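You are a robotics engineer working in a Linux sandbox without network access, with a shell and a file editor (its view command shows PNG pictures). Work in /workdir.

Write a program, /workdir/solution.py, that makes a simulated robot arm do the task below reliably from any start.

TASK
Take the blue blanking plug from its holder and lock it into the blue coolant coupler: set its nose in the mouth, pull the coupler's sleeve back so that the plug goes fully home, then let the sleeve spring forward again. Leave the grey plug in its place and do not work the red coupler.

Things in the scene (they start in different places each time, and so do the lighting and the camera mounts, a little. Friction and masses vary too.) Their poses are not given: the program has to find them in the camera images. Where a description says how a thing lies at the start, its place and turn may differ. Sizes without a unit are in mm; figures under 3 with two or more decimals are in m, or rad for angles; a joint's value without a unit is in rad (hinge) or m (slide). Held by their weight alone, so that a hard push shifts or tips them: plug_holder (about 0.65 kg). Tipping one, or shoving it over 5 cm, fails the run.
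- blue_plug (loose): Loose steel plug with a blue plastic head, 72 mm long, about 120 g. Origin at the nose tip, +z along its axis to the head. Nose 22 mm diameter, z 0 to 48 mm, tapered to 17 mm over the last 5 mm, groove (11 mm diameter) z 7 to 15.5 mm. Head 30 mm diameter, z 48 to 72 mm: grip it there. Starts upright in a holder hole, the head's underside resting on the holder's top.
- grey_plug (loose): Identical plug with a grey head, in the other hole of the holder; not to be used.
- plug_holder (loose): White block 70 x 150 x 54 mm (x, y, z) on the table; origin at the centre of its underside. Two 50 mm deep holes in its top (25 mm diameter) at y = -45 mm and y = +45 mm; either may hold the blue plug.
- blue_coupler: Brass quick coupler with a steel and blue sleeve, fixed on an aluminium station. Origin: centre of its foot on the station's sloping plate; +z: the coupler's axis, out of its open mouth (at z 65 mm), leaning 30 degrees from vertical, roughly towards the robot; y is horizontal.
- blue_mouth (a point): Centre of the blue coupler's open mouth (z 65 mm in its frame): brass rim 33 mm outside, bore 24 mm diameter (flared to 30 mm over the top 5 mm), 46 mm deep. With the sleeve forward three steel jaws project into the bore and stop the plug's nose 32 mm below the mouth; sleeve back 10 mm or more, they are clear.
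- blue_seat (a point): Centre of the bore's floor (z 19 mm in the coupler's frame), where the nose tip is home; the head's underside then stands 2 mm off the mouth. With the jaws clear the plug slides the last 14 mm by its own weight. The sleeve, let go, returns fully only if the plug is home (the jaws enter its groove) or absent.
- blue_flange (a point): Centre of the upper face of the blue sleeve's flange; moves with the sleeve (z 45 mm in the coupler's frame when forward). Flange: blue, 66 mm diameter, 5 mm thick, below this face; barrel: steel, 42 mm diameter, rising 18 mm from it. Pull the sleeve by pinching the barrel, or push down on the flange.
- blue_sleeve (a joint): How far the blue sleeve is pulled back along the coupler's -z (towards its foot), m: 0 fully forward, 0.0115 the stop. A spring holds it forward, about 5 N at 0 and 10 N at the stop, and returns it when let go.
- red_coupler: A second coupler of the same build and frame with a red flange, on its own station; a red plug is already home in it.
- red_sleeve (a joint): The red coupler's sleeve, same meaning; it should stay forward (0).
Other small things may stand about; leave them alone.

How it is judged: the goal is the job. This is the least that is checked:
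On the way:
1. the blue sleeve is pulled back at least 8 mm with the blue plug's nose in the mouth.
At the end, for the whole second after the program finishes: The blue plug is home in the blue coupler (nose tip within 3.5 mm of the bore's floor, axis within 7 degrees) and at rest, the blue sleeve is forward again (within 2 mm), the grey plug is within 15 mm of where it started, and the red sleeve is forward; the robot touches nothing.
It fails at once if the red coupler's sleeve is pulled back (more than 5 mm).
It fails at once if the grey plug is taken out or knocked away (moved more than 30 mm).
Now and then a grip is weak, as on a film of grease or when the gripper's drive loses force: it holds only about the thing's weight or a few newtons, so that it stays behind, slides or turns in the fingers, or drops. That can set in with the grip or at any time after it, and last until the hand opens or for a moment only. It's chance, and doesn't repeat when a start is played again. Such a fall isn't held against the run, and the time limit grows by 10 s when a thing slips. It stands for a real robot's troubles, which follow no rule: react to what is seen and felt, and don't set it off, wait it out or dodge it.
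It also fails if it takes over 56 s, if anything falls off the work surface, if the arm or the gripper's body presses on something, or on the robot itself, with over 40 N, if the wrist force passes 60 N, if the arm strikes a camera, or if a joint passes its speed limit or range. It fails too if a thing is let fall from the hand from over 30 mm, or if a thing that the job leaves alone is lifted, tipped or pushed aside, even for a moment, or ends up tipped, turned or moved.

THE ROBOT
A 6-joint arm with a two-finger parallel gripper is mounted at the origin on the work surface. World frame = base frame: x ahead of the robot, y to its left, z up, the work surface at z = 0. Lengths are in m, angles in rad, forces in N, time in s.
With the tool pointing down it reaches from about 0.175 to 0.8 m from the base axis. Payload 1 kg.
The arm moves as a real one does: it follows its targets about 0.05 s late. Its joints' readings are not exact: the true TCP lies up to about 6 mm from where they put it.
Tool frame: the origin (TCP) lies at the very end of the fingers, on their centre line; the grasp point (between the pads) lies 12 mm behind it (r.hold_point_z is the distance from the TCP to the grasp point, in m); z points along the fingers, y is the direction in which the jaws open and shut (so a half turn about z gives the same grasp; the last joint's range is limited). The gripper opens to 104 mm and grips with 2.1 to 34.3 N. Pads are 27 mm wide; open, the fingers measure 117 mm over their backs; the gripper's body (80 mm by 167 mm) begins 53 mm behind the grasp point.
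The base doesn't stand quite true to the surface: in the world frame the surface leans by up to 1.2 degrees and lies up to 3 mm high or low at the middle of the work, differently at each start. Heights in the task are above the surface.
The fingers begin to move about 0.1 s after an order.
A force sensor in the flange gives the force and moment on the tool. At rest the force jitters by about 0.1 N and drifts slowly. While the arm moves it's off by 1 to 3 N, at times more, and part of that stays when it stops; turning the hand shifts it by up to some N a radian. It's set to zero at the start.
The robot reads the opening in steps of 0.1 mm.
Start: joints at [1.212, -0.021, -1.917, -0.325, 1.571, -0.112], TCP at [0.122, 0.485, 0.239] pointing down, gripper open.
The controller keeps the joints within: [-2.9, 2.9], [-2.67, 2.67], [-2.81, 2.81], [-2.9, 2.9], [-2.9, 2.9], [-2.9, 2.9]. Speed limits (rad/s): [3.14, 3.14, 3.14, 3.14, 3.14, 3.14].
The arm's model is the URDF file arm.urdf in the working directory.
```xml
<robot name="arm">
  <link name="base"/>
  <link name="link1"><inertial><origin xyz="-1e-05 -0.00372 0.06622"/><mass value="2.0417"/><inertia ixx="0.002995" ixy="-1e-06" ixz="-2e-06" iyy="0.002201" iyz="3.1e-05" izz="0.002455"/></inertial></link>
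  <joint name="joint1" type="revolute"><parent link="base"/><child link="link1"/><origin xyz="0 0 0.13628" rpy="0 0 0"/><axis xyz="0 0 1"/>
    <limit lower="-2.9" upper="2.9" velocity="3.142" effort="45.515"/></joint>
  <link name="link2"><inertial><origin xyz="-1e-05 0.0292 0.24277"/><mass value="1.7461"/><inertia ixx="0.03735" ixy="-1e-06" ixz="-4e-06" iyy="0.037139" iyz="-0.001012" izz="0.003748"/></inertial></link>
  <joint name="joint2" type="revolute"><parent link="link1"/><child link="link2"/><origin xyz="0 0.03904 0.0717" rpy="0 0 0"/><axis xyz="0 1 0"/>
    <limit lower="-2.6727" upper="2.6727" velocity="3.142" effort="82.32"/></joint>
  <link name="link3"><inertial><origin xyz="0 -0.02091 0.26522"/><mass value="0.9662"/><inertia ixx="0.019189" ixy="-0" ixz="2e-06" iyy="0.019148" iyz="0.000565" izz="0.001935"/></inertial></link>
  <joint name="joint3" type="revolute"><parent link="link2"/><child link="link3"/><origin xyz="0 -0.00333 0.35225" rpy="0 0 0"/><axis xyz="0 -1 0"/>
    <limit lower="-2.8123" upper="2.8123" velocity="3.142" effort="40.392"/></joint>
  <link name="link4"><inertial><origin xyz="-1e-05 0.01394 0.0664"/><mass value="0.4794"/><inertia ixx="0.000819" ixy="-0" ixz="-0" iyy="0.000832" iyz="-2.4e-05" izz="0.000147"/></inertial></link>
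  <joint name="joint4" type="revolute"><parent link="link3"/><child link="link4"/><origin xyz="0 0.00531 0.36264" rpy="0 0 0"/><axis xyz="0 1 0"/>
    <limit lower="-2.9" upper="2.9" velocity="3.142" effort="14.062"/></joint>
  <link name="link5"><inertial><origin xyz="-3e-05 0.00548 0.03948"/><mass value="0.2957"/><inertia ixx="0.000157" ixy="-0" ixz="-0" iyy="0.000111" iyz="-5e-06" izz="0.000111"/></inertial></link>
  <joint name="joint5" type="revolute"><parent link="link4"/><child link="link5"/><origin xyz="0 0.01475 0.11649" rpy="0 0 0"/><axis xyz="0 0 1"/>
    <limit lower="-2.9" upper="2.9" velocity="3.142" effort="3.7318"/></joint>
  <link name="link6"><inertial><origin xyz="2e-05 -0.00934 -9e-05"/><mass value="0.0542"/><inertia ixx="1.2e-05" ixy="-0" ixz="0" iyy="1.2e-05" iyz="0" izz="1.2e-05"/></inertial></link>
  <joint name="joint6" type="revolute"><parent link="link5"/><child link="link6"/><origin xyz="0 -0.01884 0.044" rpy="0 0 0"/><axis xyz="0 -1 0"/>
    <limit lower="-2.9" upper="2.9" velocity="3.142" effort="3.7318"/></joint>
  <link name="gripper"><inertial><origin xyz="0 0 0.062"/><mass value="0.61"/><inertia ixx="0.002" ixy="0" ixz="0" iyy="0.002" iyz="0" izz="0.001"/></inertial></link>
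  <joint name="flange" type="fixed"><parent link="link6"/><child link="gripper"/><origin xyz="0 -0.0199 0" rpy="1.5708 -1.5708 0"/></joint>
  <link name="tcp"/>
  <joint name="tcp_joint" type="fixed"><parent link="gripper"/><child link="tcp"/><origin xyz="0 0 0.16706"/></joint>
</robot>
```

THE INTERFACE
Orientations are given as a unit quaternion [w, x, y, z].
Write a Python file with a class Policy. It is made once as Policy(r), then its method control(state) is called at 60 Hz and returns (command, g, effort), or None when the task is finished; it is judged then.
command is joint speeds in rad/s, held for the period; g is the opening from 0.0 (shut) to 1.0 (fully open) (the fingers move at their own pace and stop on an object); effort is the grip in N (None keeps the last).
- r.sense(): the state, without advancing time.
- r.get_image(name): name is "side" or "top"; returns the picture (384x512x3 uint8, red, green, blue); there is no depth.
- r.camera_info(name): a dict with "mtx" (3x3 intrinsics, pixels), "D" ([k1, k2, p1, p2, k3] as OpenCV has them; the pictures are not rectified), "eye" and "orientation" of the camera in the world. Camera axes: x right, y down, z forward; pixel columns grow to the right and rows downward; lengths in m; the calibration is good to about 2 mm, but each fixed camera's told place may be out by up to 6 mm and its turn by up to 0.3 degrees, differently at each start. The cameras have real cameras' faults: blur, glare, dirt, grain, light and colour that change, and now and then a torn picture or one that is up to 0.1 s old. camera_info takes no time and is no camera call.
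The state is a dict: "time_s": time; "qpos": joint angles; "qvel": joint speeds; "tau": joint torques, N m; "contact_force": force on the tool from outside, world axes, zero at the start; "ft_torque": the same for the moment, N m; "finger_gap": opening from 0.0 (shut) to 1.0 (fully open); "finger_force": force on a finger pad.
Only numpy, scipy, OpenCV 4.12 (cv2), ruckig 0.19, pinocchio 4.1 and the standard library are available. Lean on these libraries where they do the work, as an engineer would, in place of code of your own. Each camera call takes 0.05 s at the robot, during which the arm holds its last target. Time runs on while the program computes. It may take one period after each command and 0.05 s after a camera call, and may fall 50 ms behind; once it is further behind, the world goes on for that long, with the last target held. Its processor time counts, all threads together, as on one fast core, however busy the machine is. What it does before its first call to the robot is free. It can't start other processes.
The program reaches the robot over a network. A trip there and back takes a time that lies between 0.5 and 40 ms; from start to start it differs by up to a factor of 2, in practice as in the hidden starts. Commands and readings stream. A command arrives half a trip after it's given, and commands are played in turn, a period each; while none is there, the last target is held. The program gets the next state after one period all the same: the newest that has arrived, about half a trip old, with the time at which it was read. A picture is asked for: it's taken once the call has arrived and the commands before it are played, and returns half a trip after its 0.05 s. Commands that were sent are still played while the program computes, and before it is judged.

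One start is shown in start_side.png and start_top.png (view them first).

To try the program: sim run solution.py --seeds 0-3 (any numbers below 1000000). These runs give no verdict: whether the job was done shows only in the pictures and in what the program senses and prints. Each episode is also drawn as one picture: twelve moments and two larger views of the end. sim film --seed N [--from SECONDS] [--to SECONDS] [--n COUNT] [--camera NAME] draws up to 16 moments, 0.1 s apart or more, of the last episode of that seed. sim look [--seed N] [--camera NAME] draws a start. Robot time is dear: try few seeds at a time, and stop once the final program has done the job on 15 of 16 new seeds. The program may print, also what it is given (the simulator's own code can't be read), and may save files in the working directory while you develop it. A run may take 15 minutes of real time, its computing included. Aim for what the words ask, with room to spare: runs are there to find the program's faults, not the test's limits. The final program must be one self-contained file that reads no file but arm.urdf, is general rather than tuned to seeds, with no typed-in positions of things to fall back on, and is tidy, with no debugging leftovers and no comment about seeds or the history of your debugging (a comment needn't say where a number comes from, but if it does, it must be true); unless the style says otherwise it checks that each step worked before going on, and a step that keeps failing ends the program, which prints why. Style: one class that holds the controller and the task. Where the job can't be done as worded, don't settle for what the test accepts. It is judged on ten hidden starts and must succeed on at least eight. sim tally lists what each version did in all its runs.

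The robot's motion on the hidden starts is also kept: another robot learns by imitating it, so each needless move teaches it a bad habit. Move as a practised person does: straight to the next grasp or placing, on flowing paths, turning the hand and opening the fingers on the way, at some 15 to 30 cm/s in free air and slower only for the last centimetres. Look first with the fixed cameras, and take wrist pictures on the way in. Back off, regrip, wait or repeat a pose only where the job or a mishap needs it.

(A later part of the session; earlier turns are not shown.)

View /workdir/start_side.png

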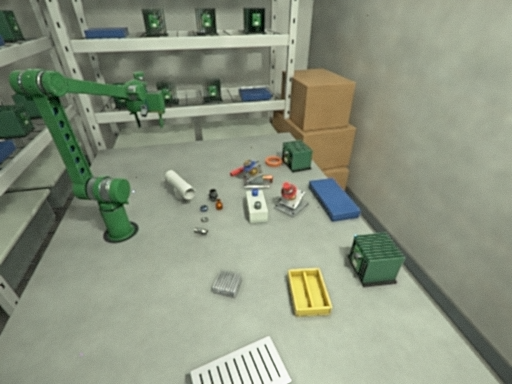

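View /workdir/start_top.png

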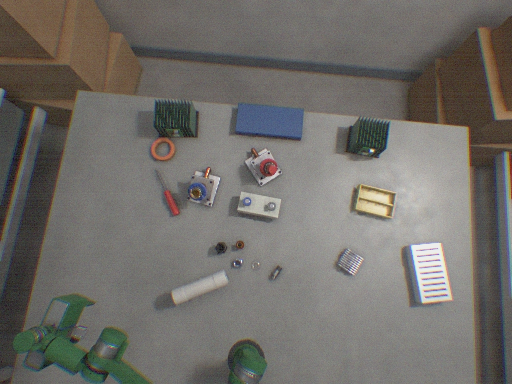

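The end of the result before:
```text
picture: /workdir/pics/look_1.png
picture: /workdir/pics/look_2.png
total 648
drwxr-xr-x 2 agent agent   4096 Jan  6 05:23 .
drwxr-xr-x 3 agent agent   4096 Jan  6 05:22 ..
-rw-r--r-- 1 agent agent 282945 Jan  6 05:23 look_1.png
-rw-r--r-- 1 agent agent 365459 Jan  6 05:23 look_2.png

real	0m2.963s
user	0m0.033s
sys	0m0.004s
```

```bash
cd /workdir; mkdir -p dev data; cat > dev/cap.py <<'E'
import numpy as np, pickle, os, time
class Policy:
    def __init__(s,r):
        s.r=r
    def control(s,st):
        r=s.r
        d={'info':{n:r.camera_info(n) for n in('top','side')},'top':[],'side':[],'st':st,'t':[]}
        for i in range(5):
            for n in('top','side'):
                d[n].append(r.get_image(n)); d['t'].append(r.sense()['time_s'])
        k=len(os.listdir('/workdir/data'))
        pickle.dump(d,open('/workdir/data/c%d.pkl'%time.time_ns(),'wb'))
        print(d['info'],st,d['t'],r.hold_point_z,[a for a in dir(r) if a[0]!='_'])
        return None
E
time sim run dev/cap.py --seeds 0-1; ls data pics
```

```text
seed 0: ran (1.81 s)
  peaks (forces smoothed over 0.04 s; joint_speed as a share of its limit): {'wrist_N': 0.01, 'joint_speed': 0.0}
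  printed:
    {'top': {'mtx': array([[329.344,   0.   , 255.5  ],
           [  0.   , 329.344, 191.5  ],
           [  0.   ,   0.   ,   1.   ]]), 'D': array([0., 0., 0., 0., 0.]), 'eye': array([ 0.3350744 , -0.01094133,  1.21553705]), 'orientation': array([ 0.07469034, -0.69375964,  0.7131622 , -0.06722047])}, 'side': {'mtx': array([[280.064,   0.   , 254.54 ],
           [  0.   , 280.064, 192.076],
           [  0.   ,   0.   ,   1.   ]]), 'D': array([0., 0., 0., 0., 0.]), 'eye': array([ 0.34413761, -0.93721206,  0.70640748]), 'orientation': array([-0.47844099,  0.87064113, -0.09917689,  0.05694022])}} {'time_s': 0.0, 'qpos': array([ 1.21428245, -0.02056885, -1.91654235, -0.32013969,  1.57240459,
           -0.11185453]), 'qvel': array([ 0.00037218, -0.00044579, -0.00031424,  0.00041655, -0.00052823,
           -0.00034052]), 'tau': array([-1.63179682e-02, -1.06184098e+01,  1.01231271e+01, -1.84359739e+00,
           -6.47732384e-03,  2.01384770e-03]), 'contact_force': array([0., 0., 0.]), 'ft_torque': array([-5.75076233e-05, -8.09150632e-04,  4.89463632e-04]), 'finger_force': 0.0, 'finger_gap': 0.9995565837671101} [0.05, 0.1, 0.15, 0.2, 0.25, 0.3, 0.3583, 0.4083, 0.4583, 0.5083] 0.0115 ['PlanningError', 'camera_info', 'get_image', 'hold_point_z', 'sense']
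seed 1: ran (1.81 s)
  peaks (forces smoothed over 0.04 s; joint_speed as a share of its limit): {'wrist_N': 0.01, 'joint_speed': 0.0}
  printed:
    {'top': {'mtx': array([[329.344,   0.   , 255.5  ],
           [  0.   , 329.344, 191.5  ],
           [  0.   ,   0.   ,   1.   ]]), 'D': array([0., 0., 0., 0., 0.]), 'eye': array([0.33762362, 0.01451796, 1.23766183]), 'orientation': array([ 0.06940522, -0.68898171,  0.7183443 , -0.06684747])}, 'side': {'mtx': array([[280.064,   0.   , 254.54 ],
           [  0.   , 280.064, 192.076],
           [  0.   ,   0.   ,   1.   ]]), 'D': array([0., 0., 0., 0., 0.]), 'eye': array([ 0.35556691, -0.91416038,  0.73288049]), 'orientation': array([-0.46726503,  0.87517217, -0.11861018,  0.0408495 ])}} {'time_s': 0.0, 'qpos': array([ 1.21440879, -0.01916368, -1.91655076, -0.32008347,  1.57258437,
           -0.11182548]), 'qvel': array([ 0.00033019,  0.00015039, -0.00033118,  0.00070678,  0.00292043,
            0.00049076]), 'tau': array([-2.12427599e-01, -8.41153391e+00,  1.01763962e+01, -1.85517277e+00,
           -2.86076948e-02,  4.51278175e-03]), 'contact_force': array([0., 0., 0.]), 'ft_torque': array([0.00937852, 0.00625198, 0.00353393]), 'finger_force': 0.0, 'finger_gap': 0.9995565837671101} [0.05, 0.1, 0.15, 0.2, 0.25, 0.3, 0.35, 0.4083, 0.4583, 0.5083] 0.0115 ['PlanningError', 'camera_info', 'get_image', 'hold_point_z', 'sense']
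2 run
data:
c1799213007575796270.pkl
c1799213008427984070.pkl

pics:
look_1.png
look_2.png

real	0m6.290s
user	0m0.026s
sys	0m0.013s
```

```bash
cd /workdir; sed -i '/print(d/d' dev/cap.py; sim run dev/cap.py --seeds 2-23 | grep -c ran; cd data; i=0; for f in $(ls c*.pkl | sort); do mv $f s$i.pkl; i=$((i+1)); done; ls; cd ..; python -c "
import pickle,cv2,numpy as np
for n,sl in(('top',(slice(90,300),slice(110,400))),('side',(slice(110,320),slice(130,420)))):
  T=[pickle.load(open('data/s%d.pkl'%i,'rb'))[n][0][sl][...,::-1] for i in range(24)]
  for k in range(2):
    M=np.vstack([np.hstack(T[k*12+j*4:k*12+j*4+4]) for j in range(3)])
    cv2.imwrite('/tmp/%s%d.png'%(n,k),cv2.resize(M,None,fx=1.6,fy=1.6,interpolation=cv2.INTER_CUBIC))
"; ls pics
```

View /tmp/top0.png

View /tmp/side0.png

View /tmp/top1.png

View /tmp/side1.png

```text
22
s0.pkl
s1.pkl
s10.pkl
s11.pkl
s12.pkl
s13.pkl
s14.pkl
s15.pkl
s16.pkl
s17.pkl
s18.pkl
s19.pkl
s2.pkl
s20.pkl
s21.pkl
s22.pkl
s23.pkl
s3.pkl
s4.pkl
s5.pkl
s6.pkl
s7.pkl
s8.pkl
s9.pkl
look_1.png
look_2.png
```

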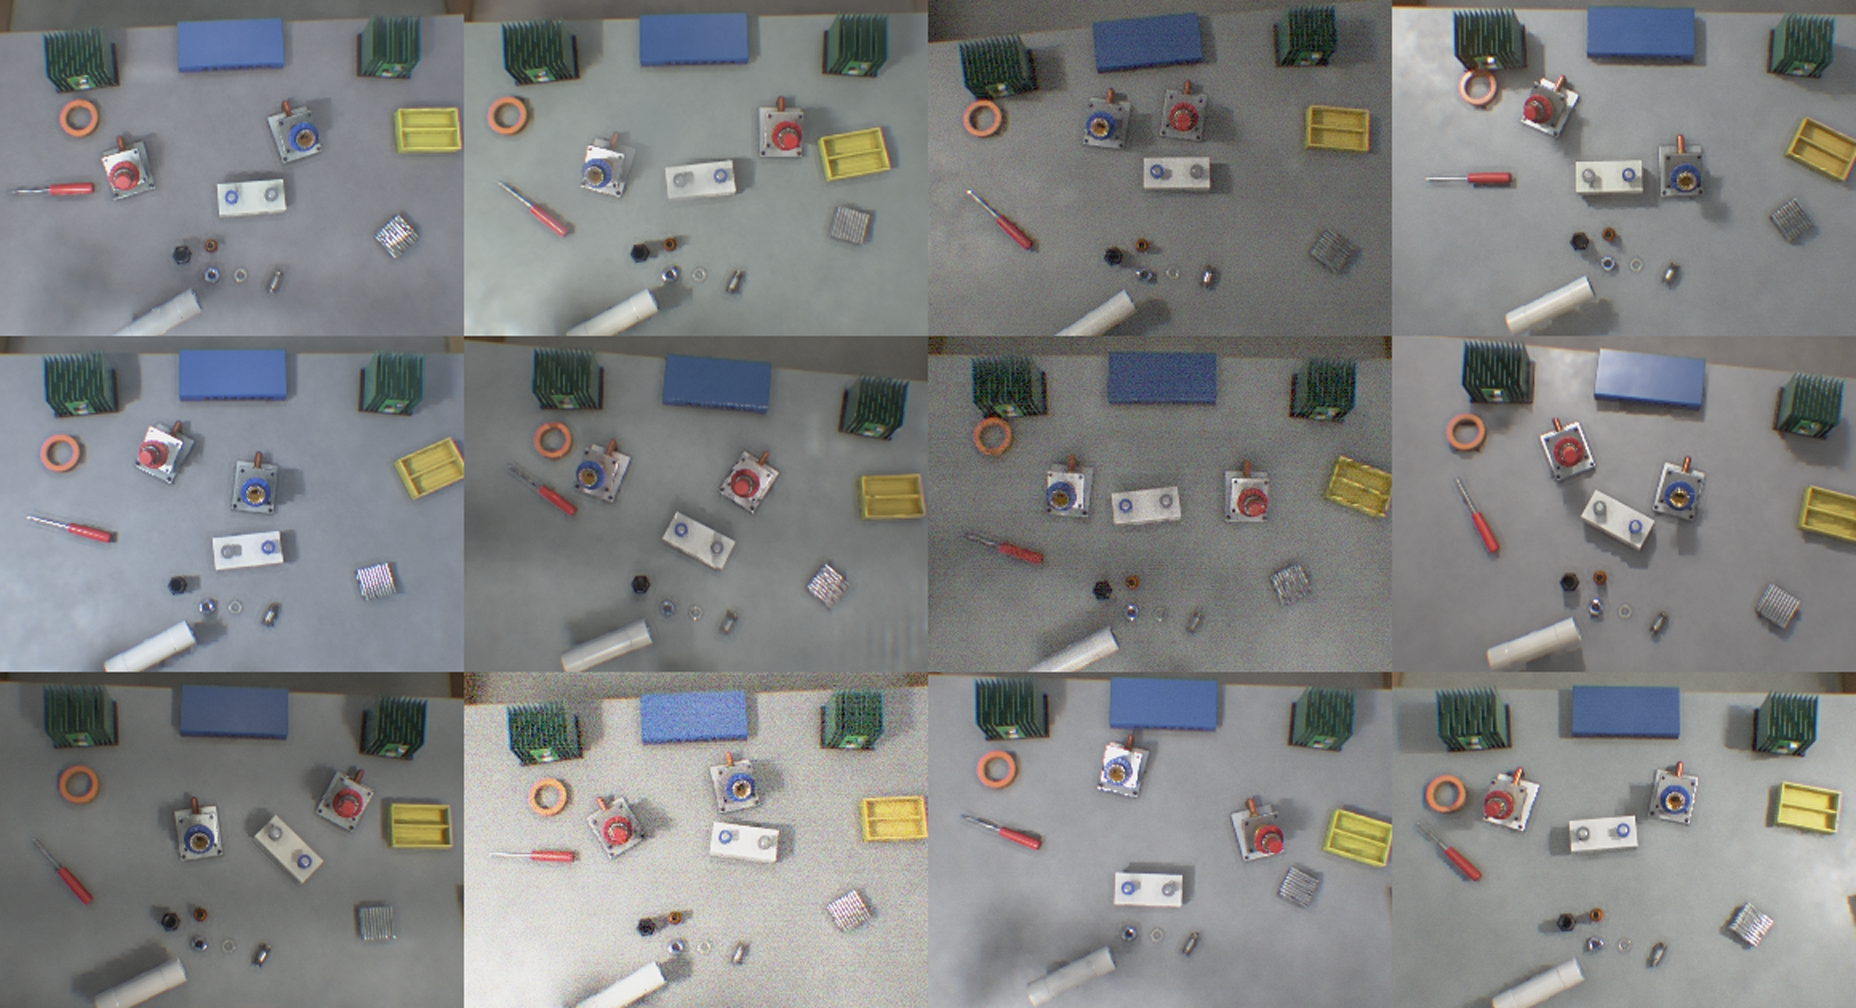

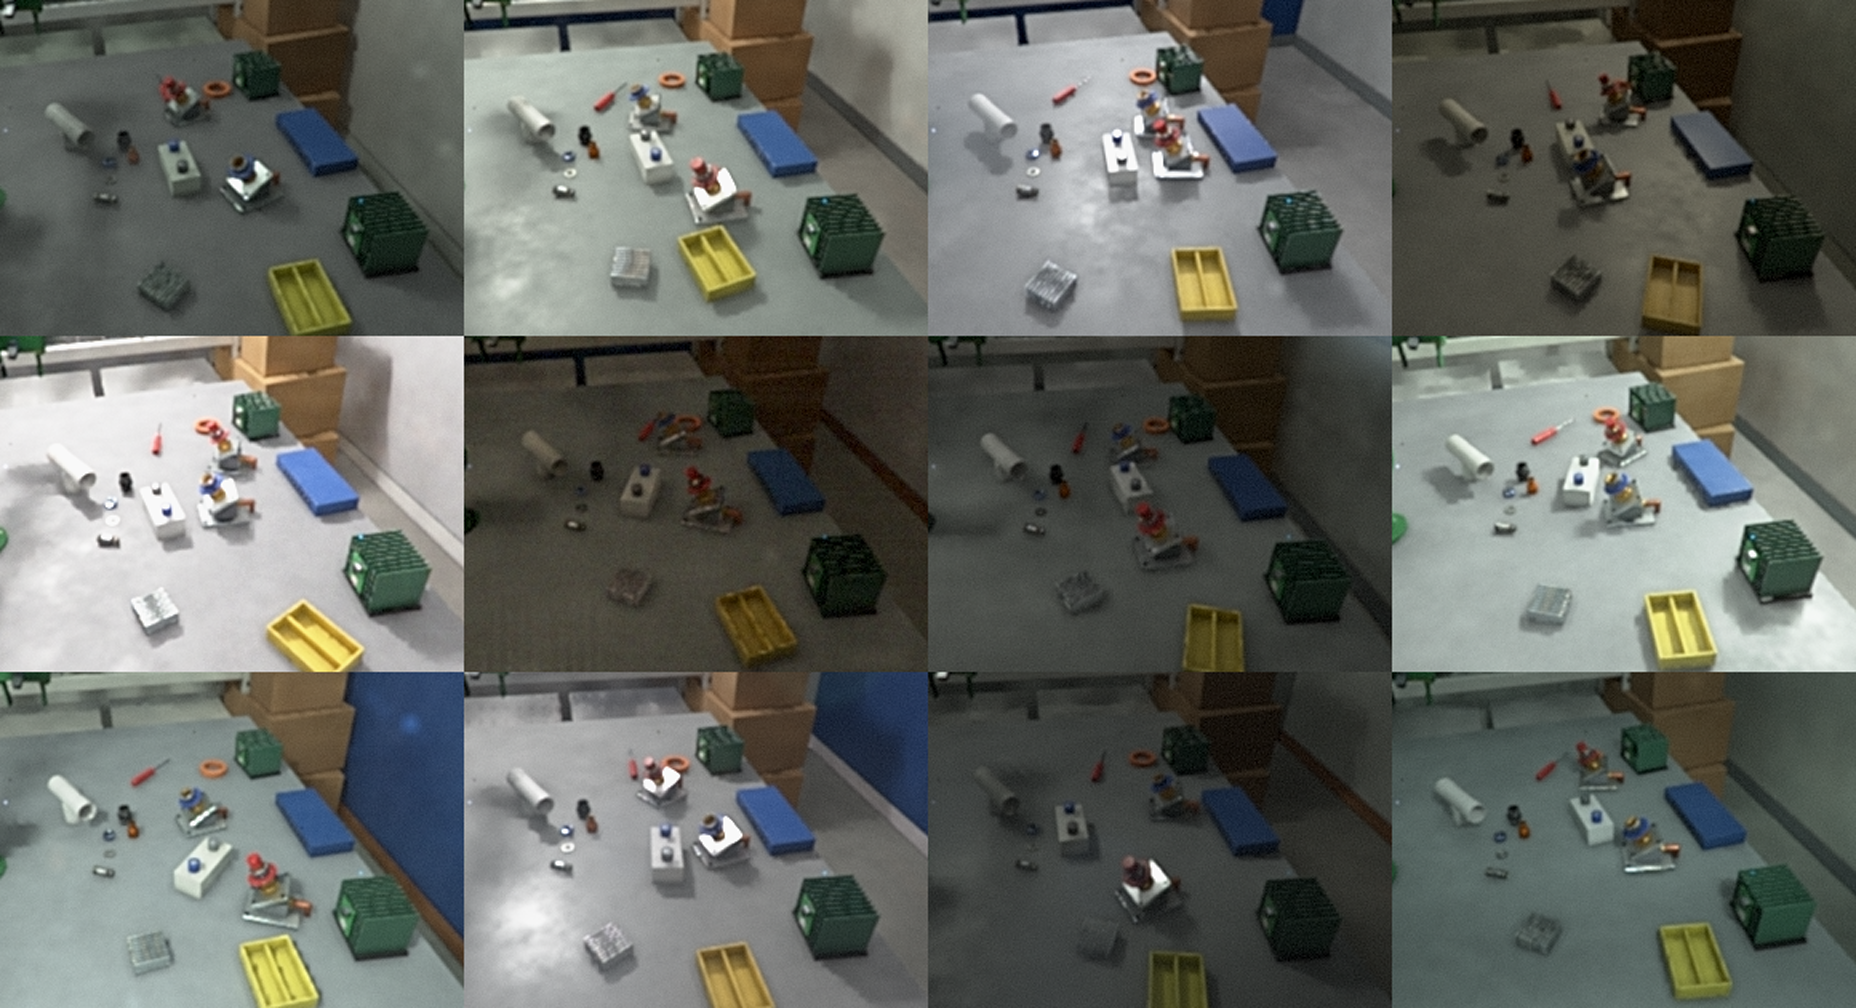

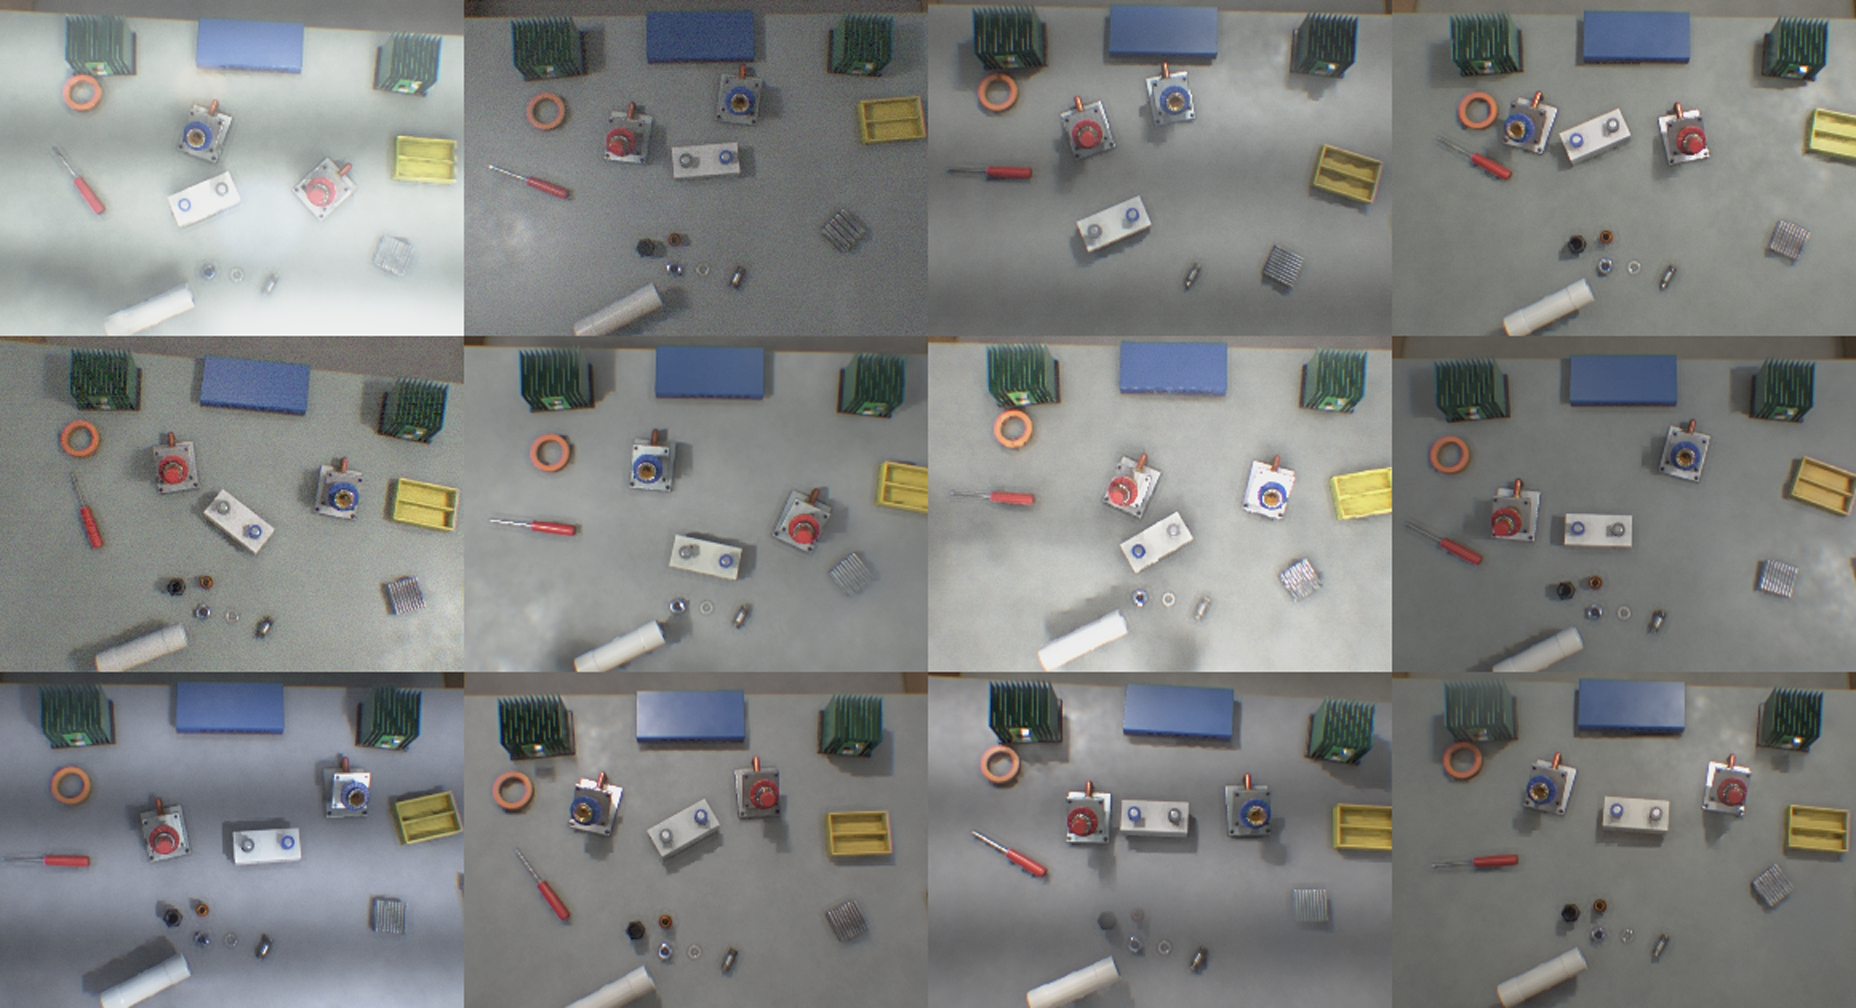

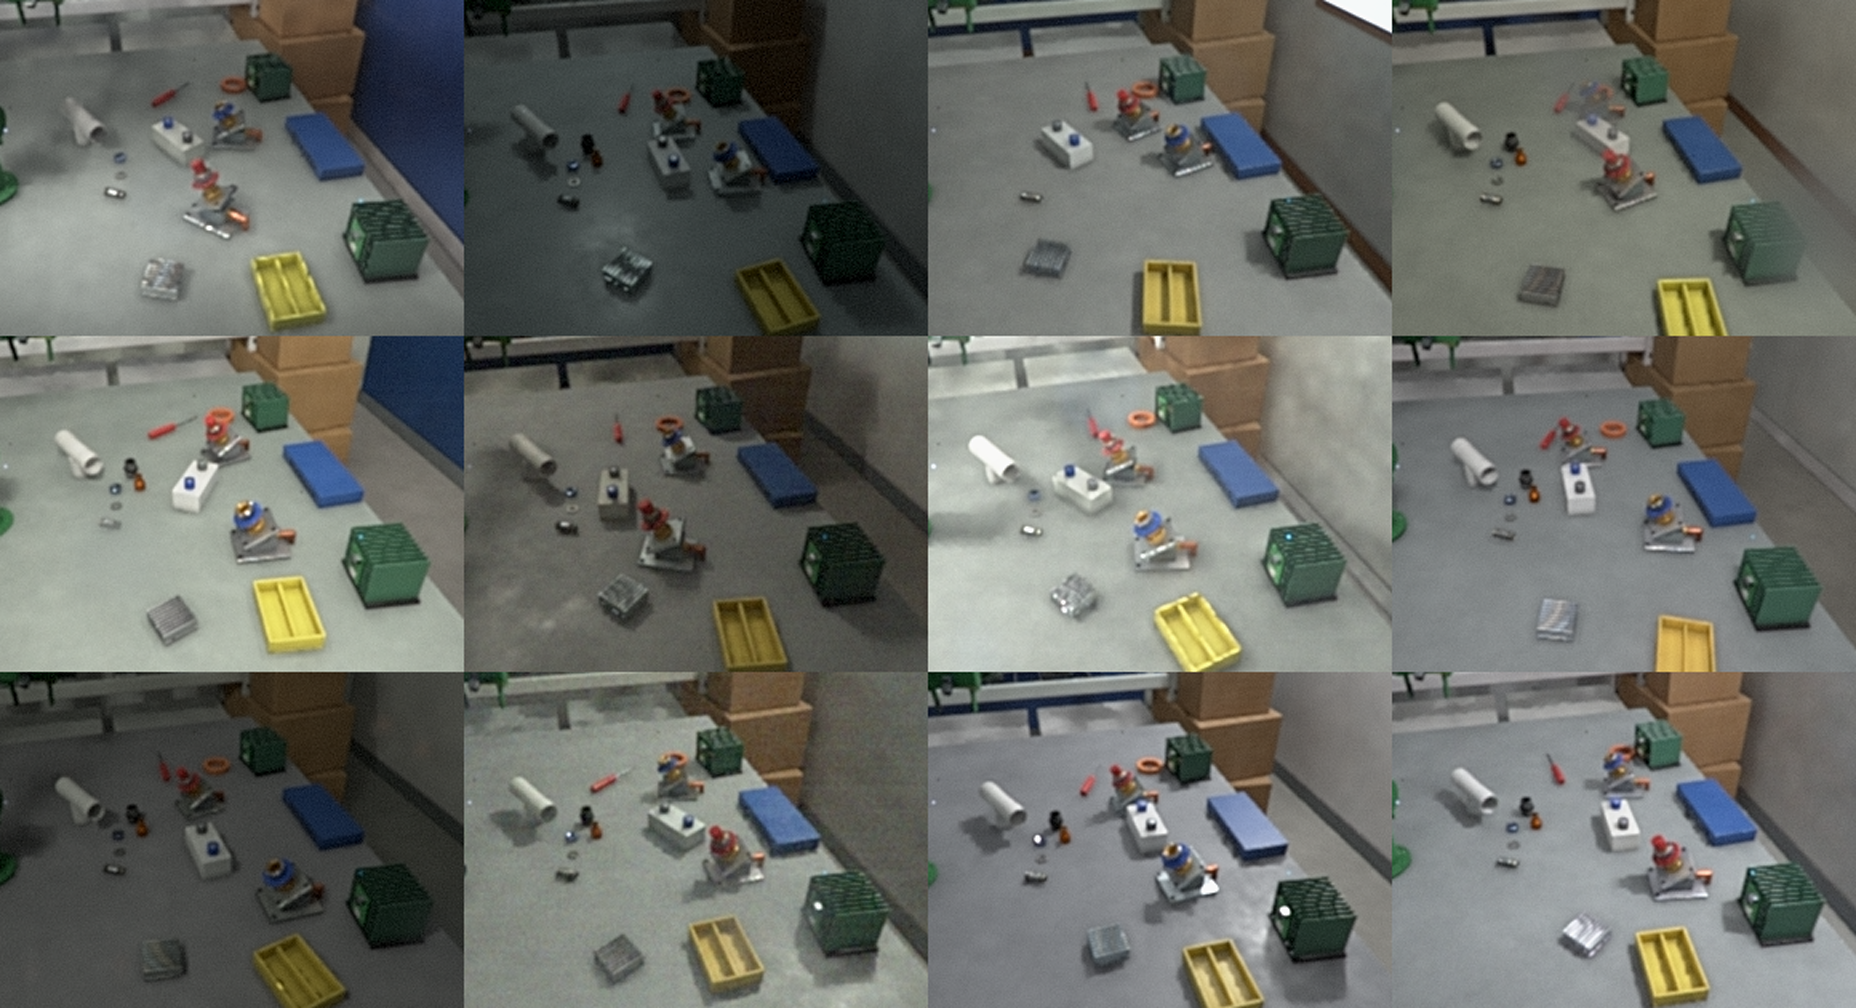

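```bash
cd /workdir; cat > dev/common.py <<'E'
import pickle,cv2,numpy as np
from scipy.spatial.transform import Rotation as Rot
def load(i): return pickle.load(open('/workdir/data/s%d.pkl'%i,'rb'))
class Cam:
    def __init__(s,inf):
        s.K=inf['mtx'];s.e=inf['eye'];s.R=Rot.from_quat(inf['orientation'],scalar_first=True).as_matrix()
    def proj(s,P):
        c=(np.asarray(P)-s.e)@s.R
        return c[...,:2]/c[...,2:]*s.K[0,0]+s.K[:2,2]
    def ray(s,uv):
        return s.R@np.r_[(np.asarray(uv)-s.K[:2,2])/s.K[0,0],1]
    def at(s,uv,z):
        d=s.ray(uv);return s.e+d*(z-s.e[2])/d[2]
def avg(d,n): return np.mean(d[n],0).astype(np.float32)
E
cat > dev/a.py <<'E'
import sys;sys.path.insert(0,'/workdir/dev')
from common import *
T=[];S=[];B=[]
for i in range(24):
    d=load(i);a=avg(d,'top');c=Cam(d['info']['top'])
    print(i,d['info']['top']['D'],d['info']['side']['D'],[round(float(np.abs(x-a).mean()),1) for x in d['top']],[round(float(x.mean()),1) for x in d['top']])
    b=(a[...,2]-(a[...,0]+a[...,1])/2)/(a.sum(2)/3+10)
    B.append(np.clip(b[90:300,110:400]*300+50,0,255))
    n,l,st,ce=cv2.connectedComponentsWithStats((b>0.22).astype(np.uint8))
    k=[j for j in range(1,n) if 60<st[j,4]<400 and st[j,2]<26 and st[j,3]<26 and 110<ce[j,0]<400 and 100<ce[j,1]<300]
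    k=max(k,key=lambda j:st[j,4]) if k else 0
    u=ce[k]
    T.append(cv2.resize(cv2.getRectSubPix(a,(56,56),(u[0],u[1]-6)),None,fx=5.5,fy=5.5,interpolation=cv2.INTER_CUBIC))
    p=c.at(u,0.08);cs=Cam(d['info']['side']);v=cs.proj(p);s=cv2.getRectSubPix(avg(d,'side'),(56,56),(v[0]+3,v[1]+6));s=s*130/np.median(s)
    S.append(cv2.resize(s,None,fx=5.5,fy=5.5,interpolation=cv2.INTER_CUBIC))
for n,X in(('T',T),('S',S)):
    cv2.imwrite('/tmp/%s.png'%n,np.vstack([np.hstack(X[j*6:j*6+6]) for j in range(4)])[...,::-1])
cv2.imwrite('/tmp/B.png',np.vstack([np.hstack(B[j*6:j*6+6]) for j in range(4)]))
E
python dev/a.py
```

View /tmp/T.png

View /tmp/S.png

View /tmp/B.png

```text
0 [0. 0. 0. 0. 0.] [0. 0. 0. 0. 0.] [0.6, 0.7, 0.6, 0.6, 0.7] [121.8, 122.0, 121.7, 121.7, 121.4]
1 [0. 0. 0. 0. 0.] [0. 0. 0. 0. 0.] [0.6, 0.6, 0.6, 0.6, 0.6] [118.5, 118.3, 118.1, 118.5, 118.5]
2 [0. 0. 0. 0. 0.] [0. 0. 0. 0. 0.] [3.7, 4.0, 3.6, 3.7, 3.7] [90.4, 87.7, 89.9, 90.6, 90.2]
3 [0. 0. 0. 0. 0.] [0. 0. 0. 0. 0.] [1.3, 1.3, 1.3, 2.2, 1.2] [109.3, 109.3, 109.3, 111.9, 109.8]
4 [0. 0. 0. 0. 0.] [0. 0. 0. 0. 0.] [2.2, 0.8, 1.5, 1.3, 1.5] [126.0, 123.1, 122.3, 125.0, 122.3]
5 [0. 0. 0. 0. 0.] [0. 0. 0. 0. 0.] [2.8, 2.6, 2.4, 2.6, 3.6] [97.9, 98.2, 98.9, 98.0, 102.2]
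6 [0. 0. 0. 0. 0.] [0. 0. 0. 0. 0.] [5.2, 6.0, 5.3, 5.0, 5.1] [98.4, 93.2, 99.0, 98.0, 97.9]
7 [0. 0. 0. 0. 0.] [0. 0. 0. 0. 0.] [0.9, 0.7, 1.2, 0.9, 0.7] [107.6, 108.2, 109.2, 107.5, 108.2]
8 [0. 0. 0. 0. 0.] [0. 0. 0. 0. 0.] [4.4, 3.3, 3.1, 3.4, 3.5] [86.8, 83.8, 82.1, 82.0, 82.1]
9 [0. 0. 0. 0. 0.] [0. 0. 0. 0. 0.] [6.3, 6.6, 6.5, 6.3, 6.6] [154.6, 155.6, 155.3, 153.1, 151.5]
10 [0. 0. 0. 0. 0.] [0. 0. 0. 0. 0.] [1.2, 1.2, 3.0, 2.0, 4.3] [124.0, 124.0, 127.1, 125.9, 119.9]
11 [0. 0. 0. 0. 0.] [0. 0. 0. 0. 0.] [2.7, 1.4, 1.4, 1.4, 1.4] [123.9, 120.8, 120.8, 120.8, 120.8]
12 [0. 0. 0. 0. 0.] [0. 0. 0. 0. 0.] [13.6, 13.0, 12.2, 13.5, 13.6] [165.5, 165.6, 166.3, 172.7, 167.3]
13 [0. 0. 0. 0. 0.] [0. 0. 0. 0. 0.] [3.2, 3.3, 3.2, 3.2, 3.4] [92.0, 93.0, 92.0, 92.0, 90.4]
14 [0. 0. 0. 0. 0.] [0. 0. 0. 0. 0.] [8.1, 7.6, 7.4, 7.3, 8.2] [99.5, 102.3, 102.7, 99.1, 101.9]
15 [0. 0. 0. 0. 0.] [0. 0. 0. 0. 0.] [1.1, 2.2, 1.8, 1.1, 1.1] [110.1, 112.7, 108.9, 110.1, 111.0]
16 [0. 0. 0. 0. 0.] [0. 0. 0. 0. 0.] [3.4, 3.4, 3.6, 3.4, 3.6] [113.8, 113.6, 114.5, 113.4, 112.2]
17 [0. 0. 0. 0. 0.] [0. 0. 0. 0. 0.] [2.6, 2.4, 2.3, 2.4, 2.6] [111.4, 111.4, 111.6, 111.1, 111.2]
18 [0. 0. 0. 0. 0.] [0. 0. 0. 0. 0.] [3.7, 2.7, 2.0, 4.7, 2.3] [150.6, 144.5, 148.7, 142.3, 149.0]
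19 [0. 0. 0. 0. 0.] [0. 0. 0. 0. 0.] [1.6, 1.0, 1.0, 1.1, 1.0] [94.5, 92.0, 92.0, 93.9, 92.0]
20 [0. 0. 0. 0. 0.] [0. 0. 0. 0. 0.] [13.5, 12.8, 12.1, 12.4, 13.4] [107.8, 107.1, 107.3, 106.5, 107.0]
21 [0. 0. 0. 0. 0.] [0. 0. 0. 0. 0.] [1.5, 1.1, 1.6, 0.9, 0.9] [98.8, 98.2, 95.9, 97.1, 97.1]
22 [0. 0. 0. 0. 0.] [0. 0. 0. 0. 0.] [9.7, 8.9, 8.3, 8.7, 9.0] [102.9, 94.8, 100.4, 101.4, 99.7]
23 [0. 0. 0. 0. 0.] [0. 0. 0. 0. 0.] [2.0, 0.6, 1.9, 0.6, 0.6] [90.9, 92.9, 94.8, 92.9, 92.9]
[ WARN:0@0.521] global loadsave.cpp:1063 imwrite_ Unsupported depth image for selected encoder is fallbacked to CV_8U.
```

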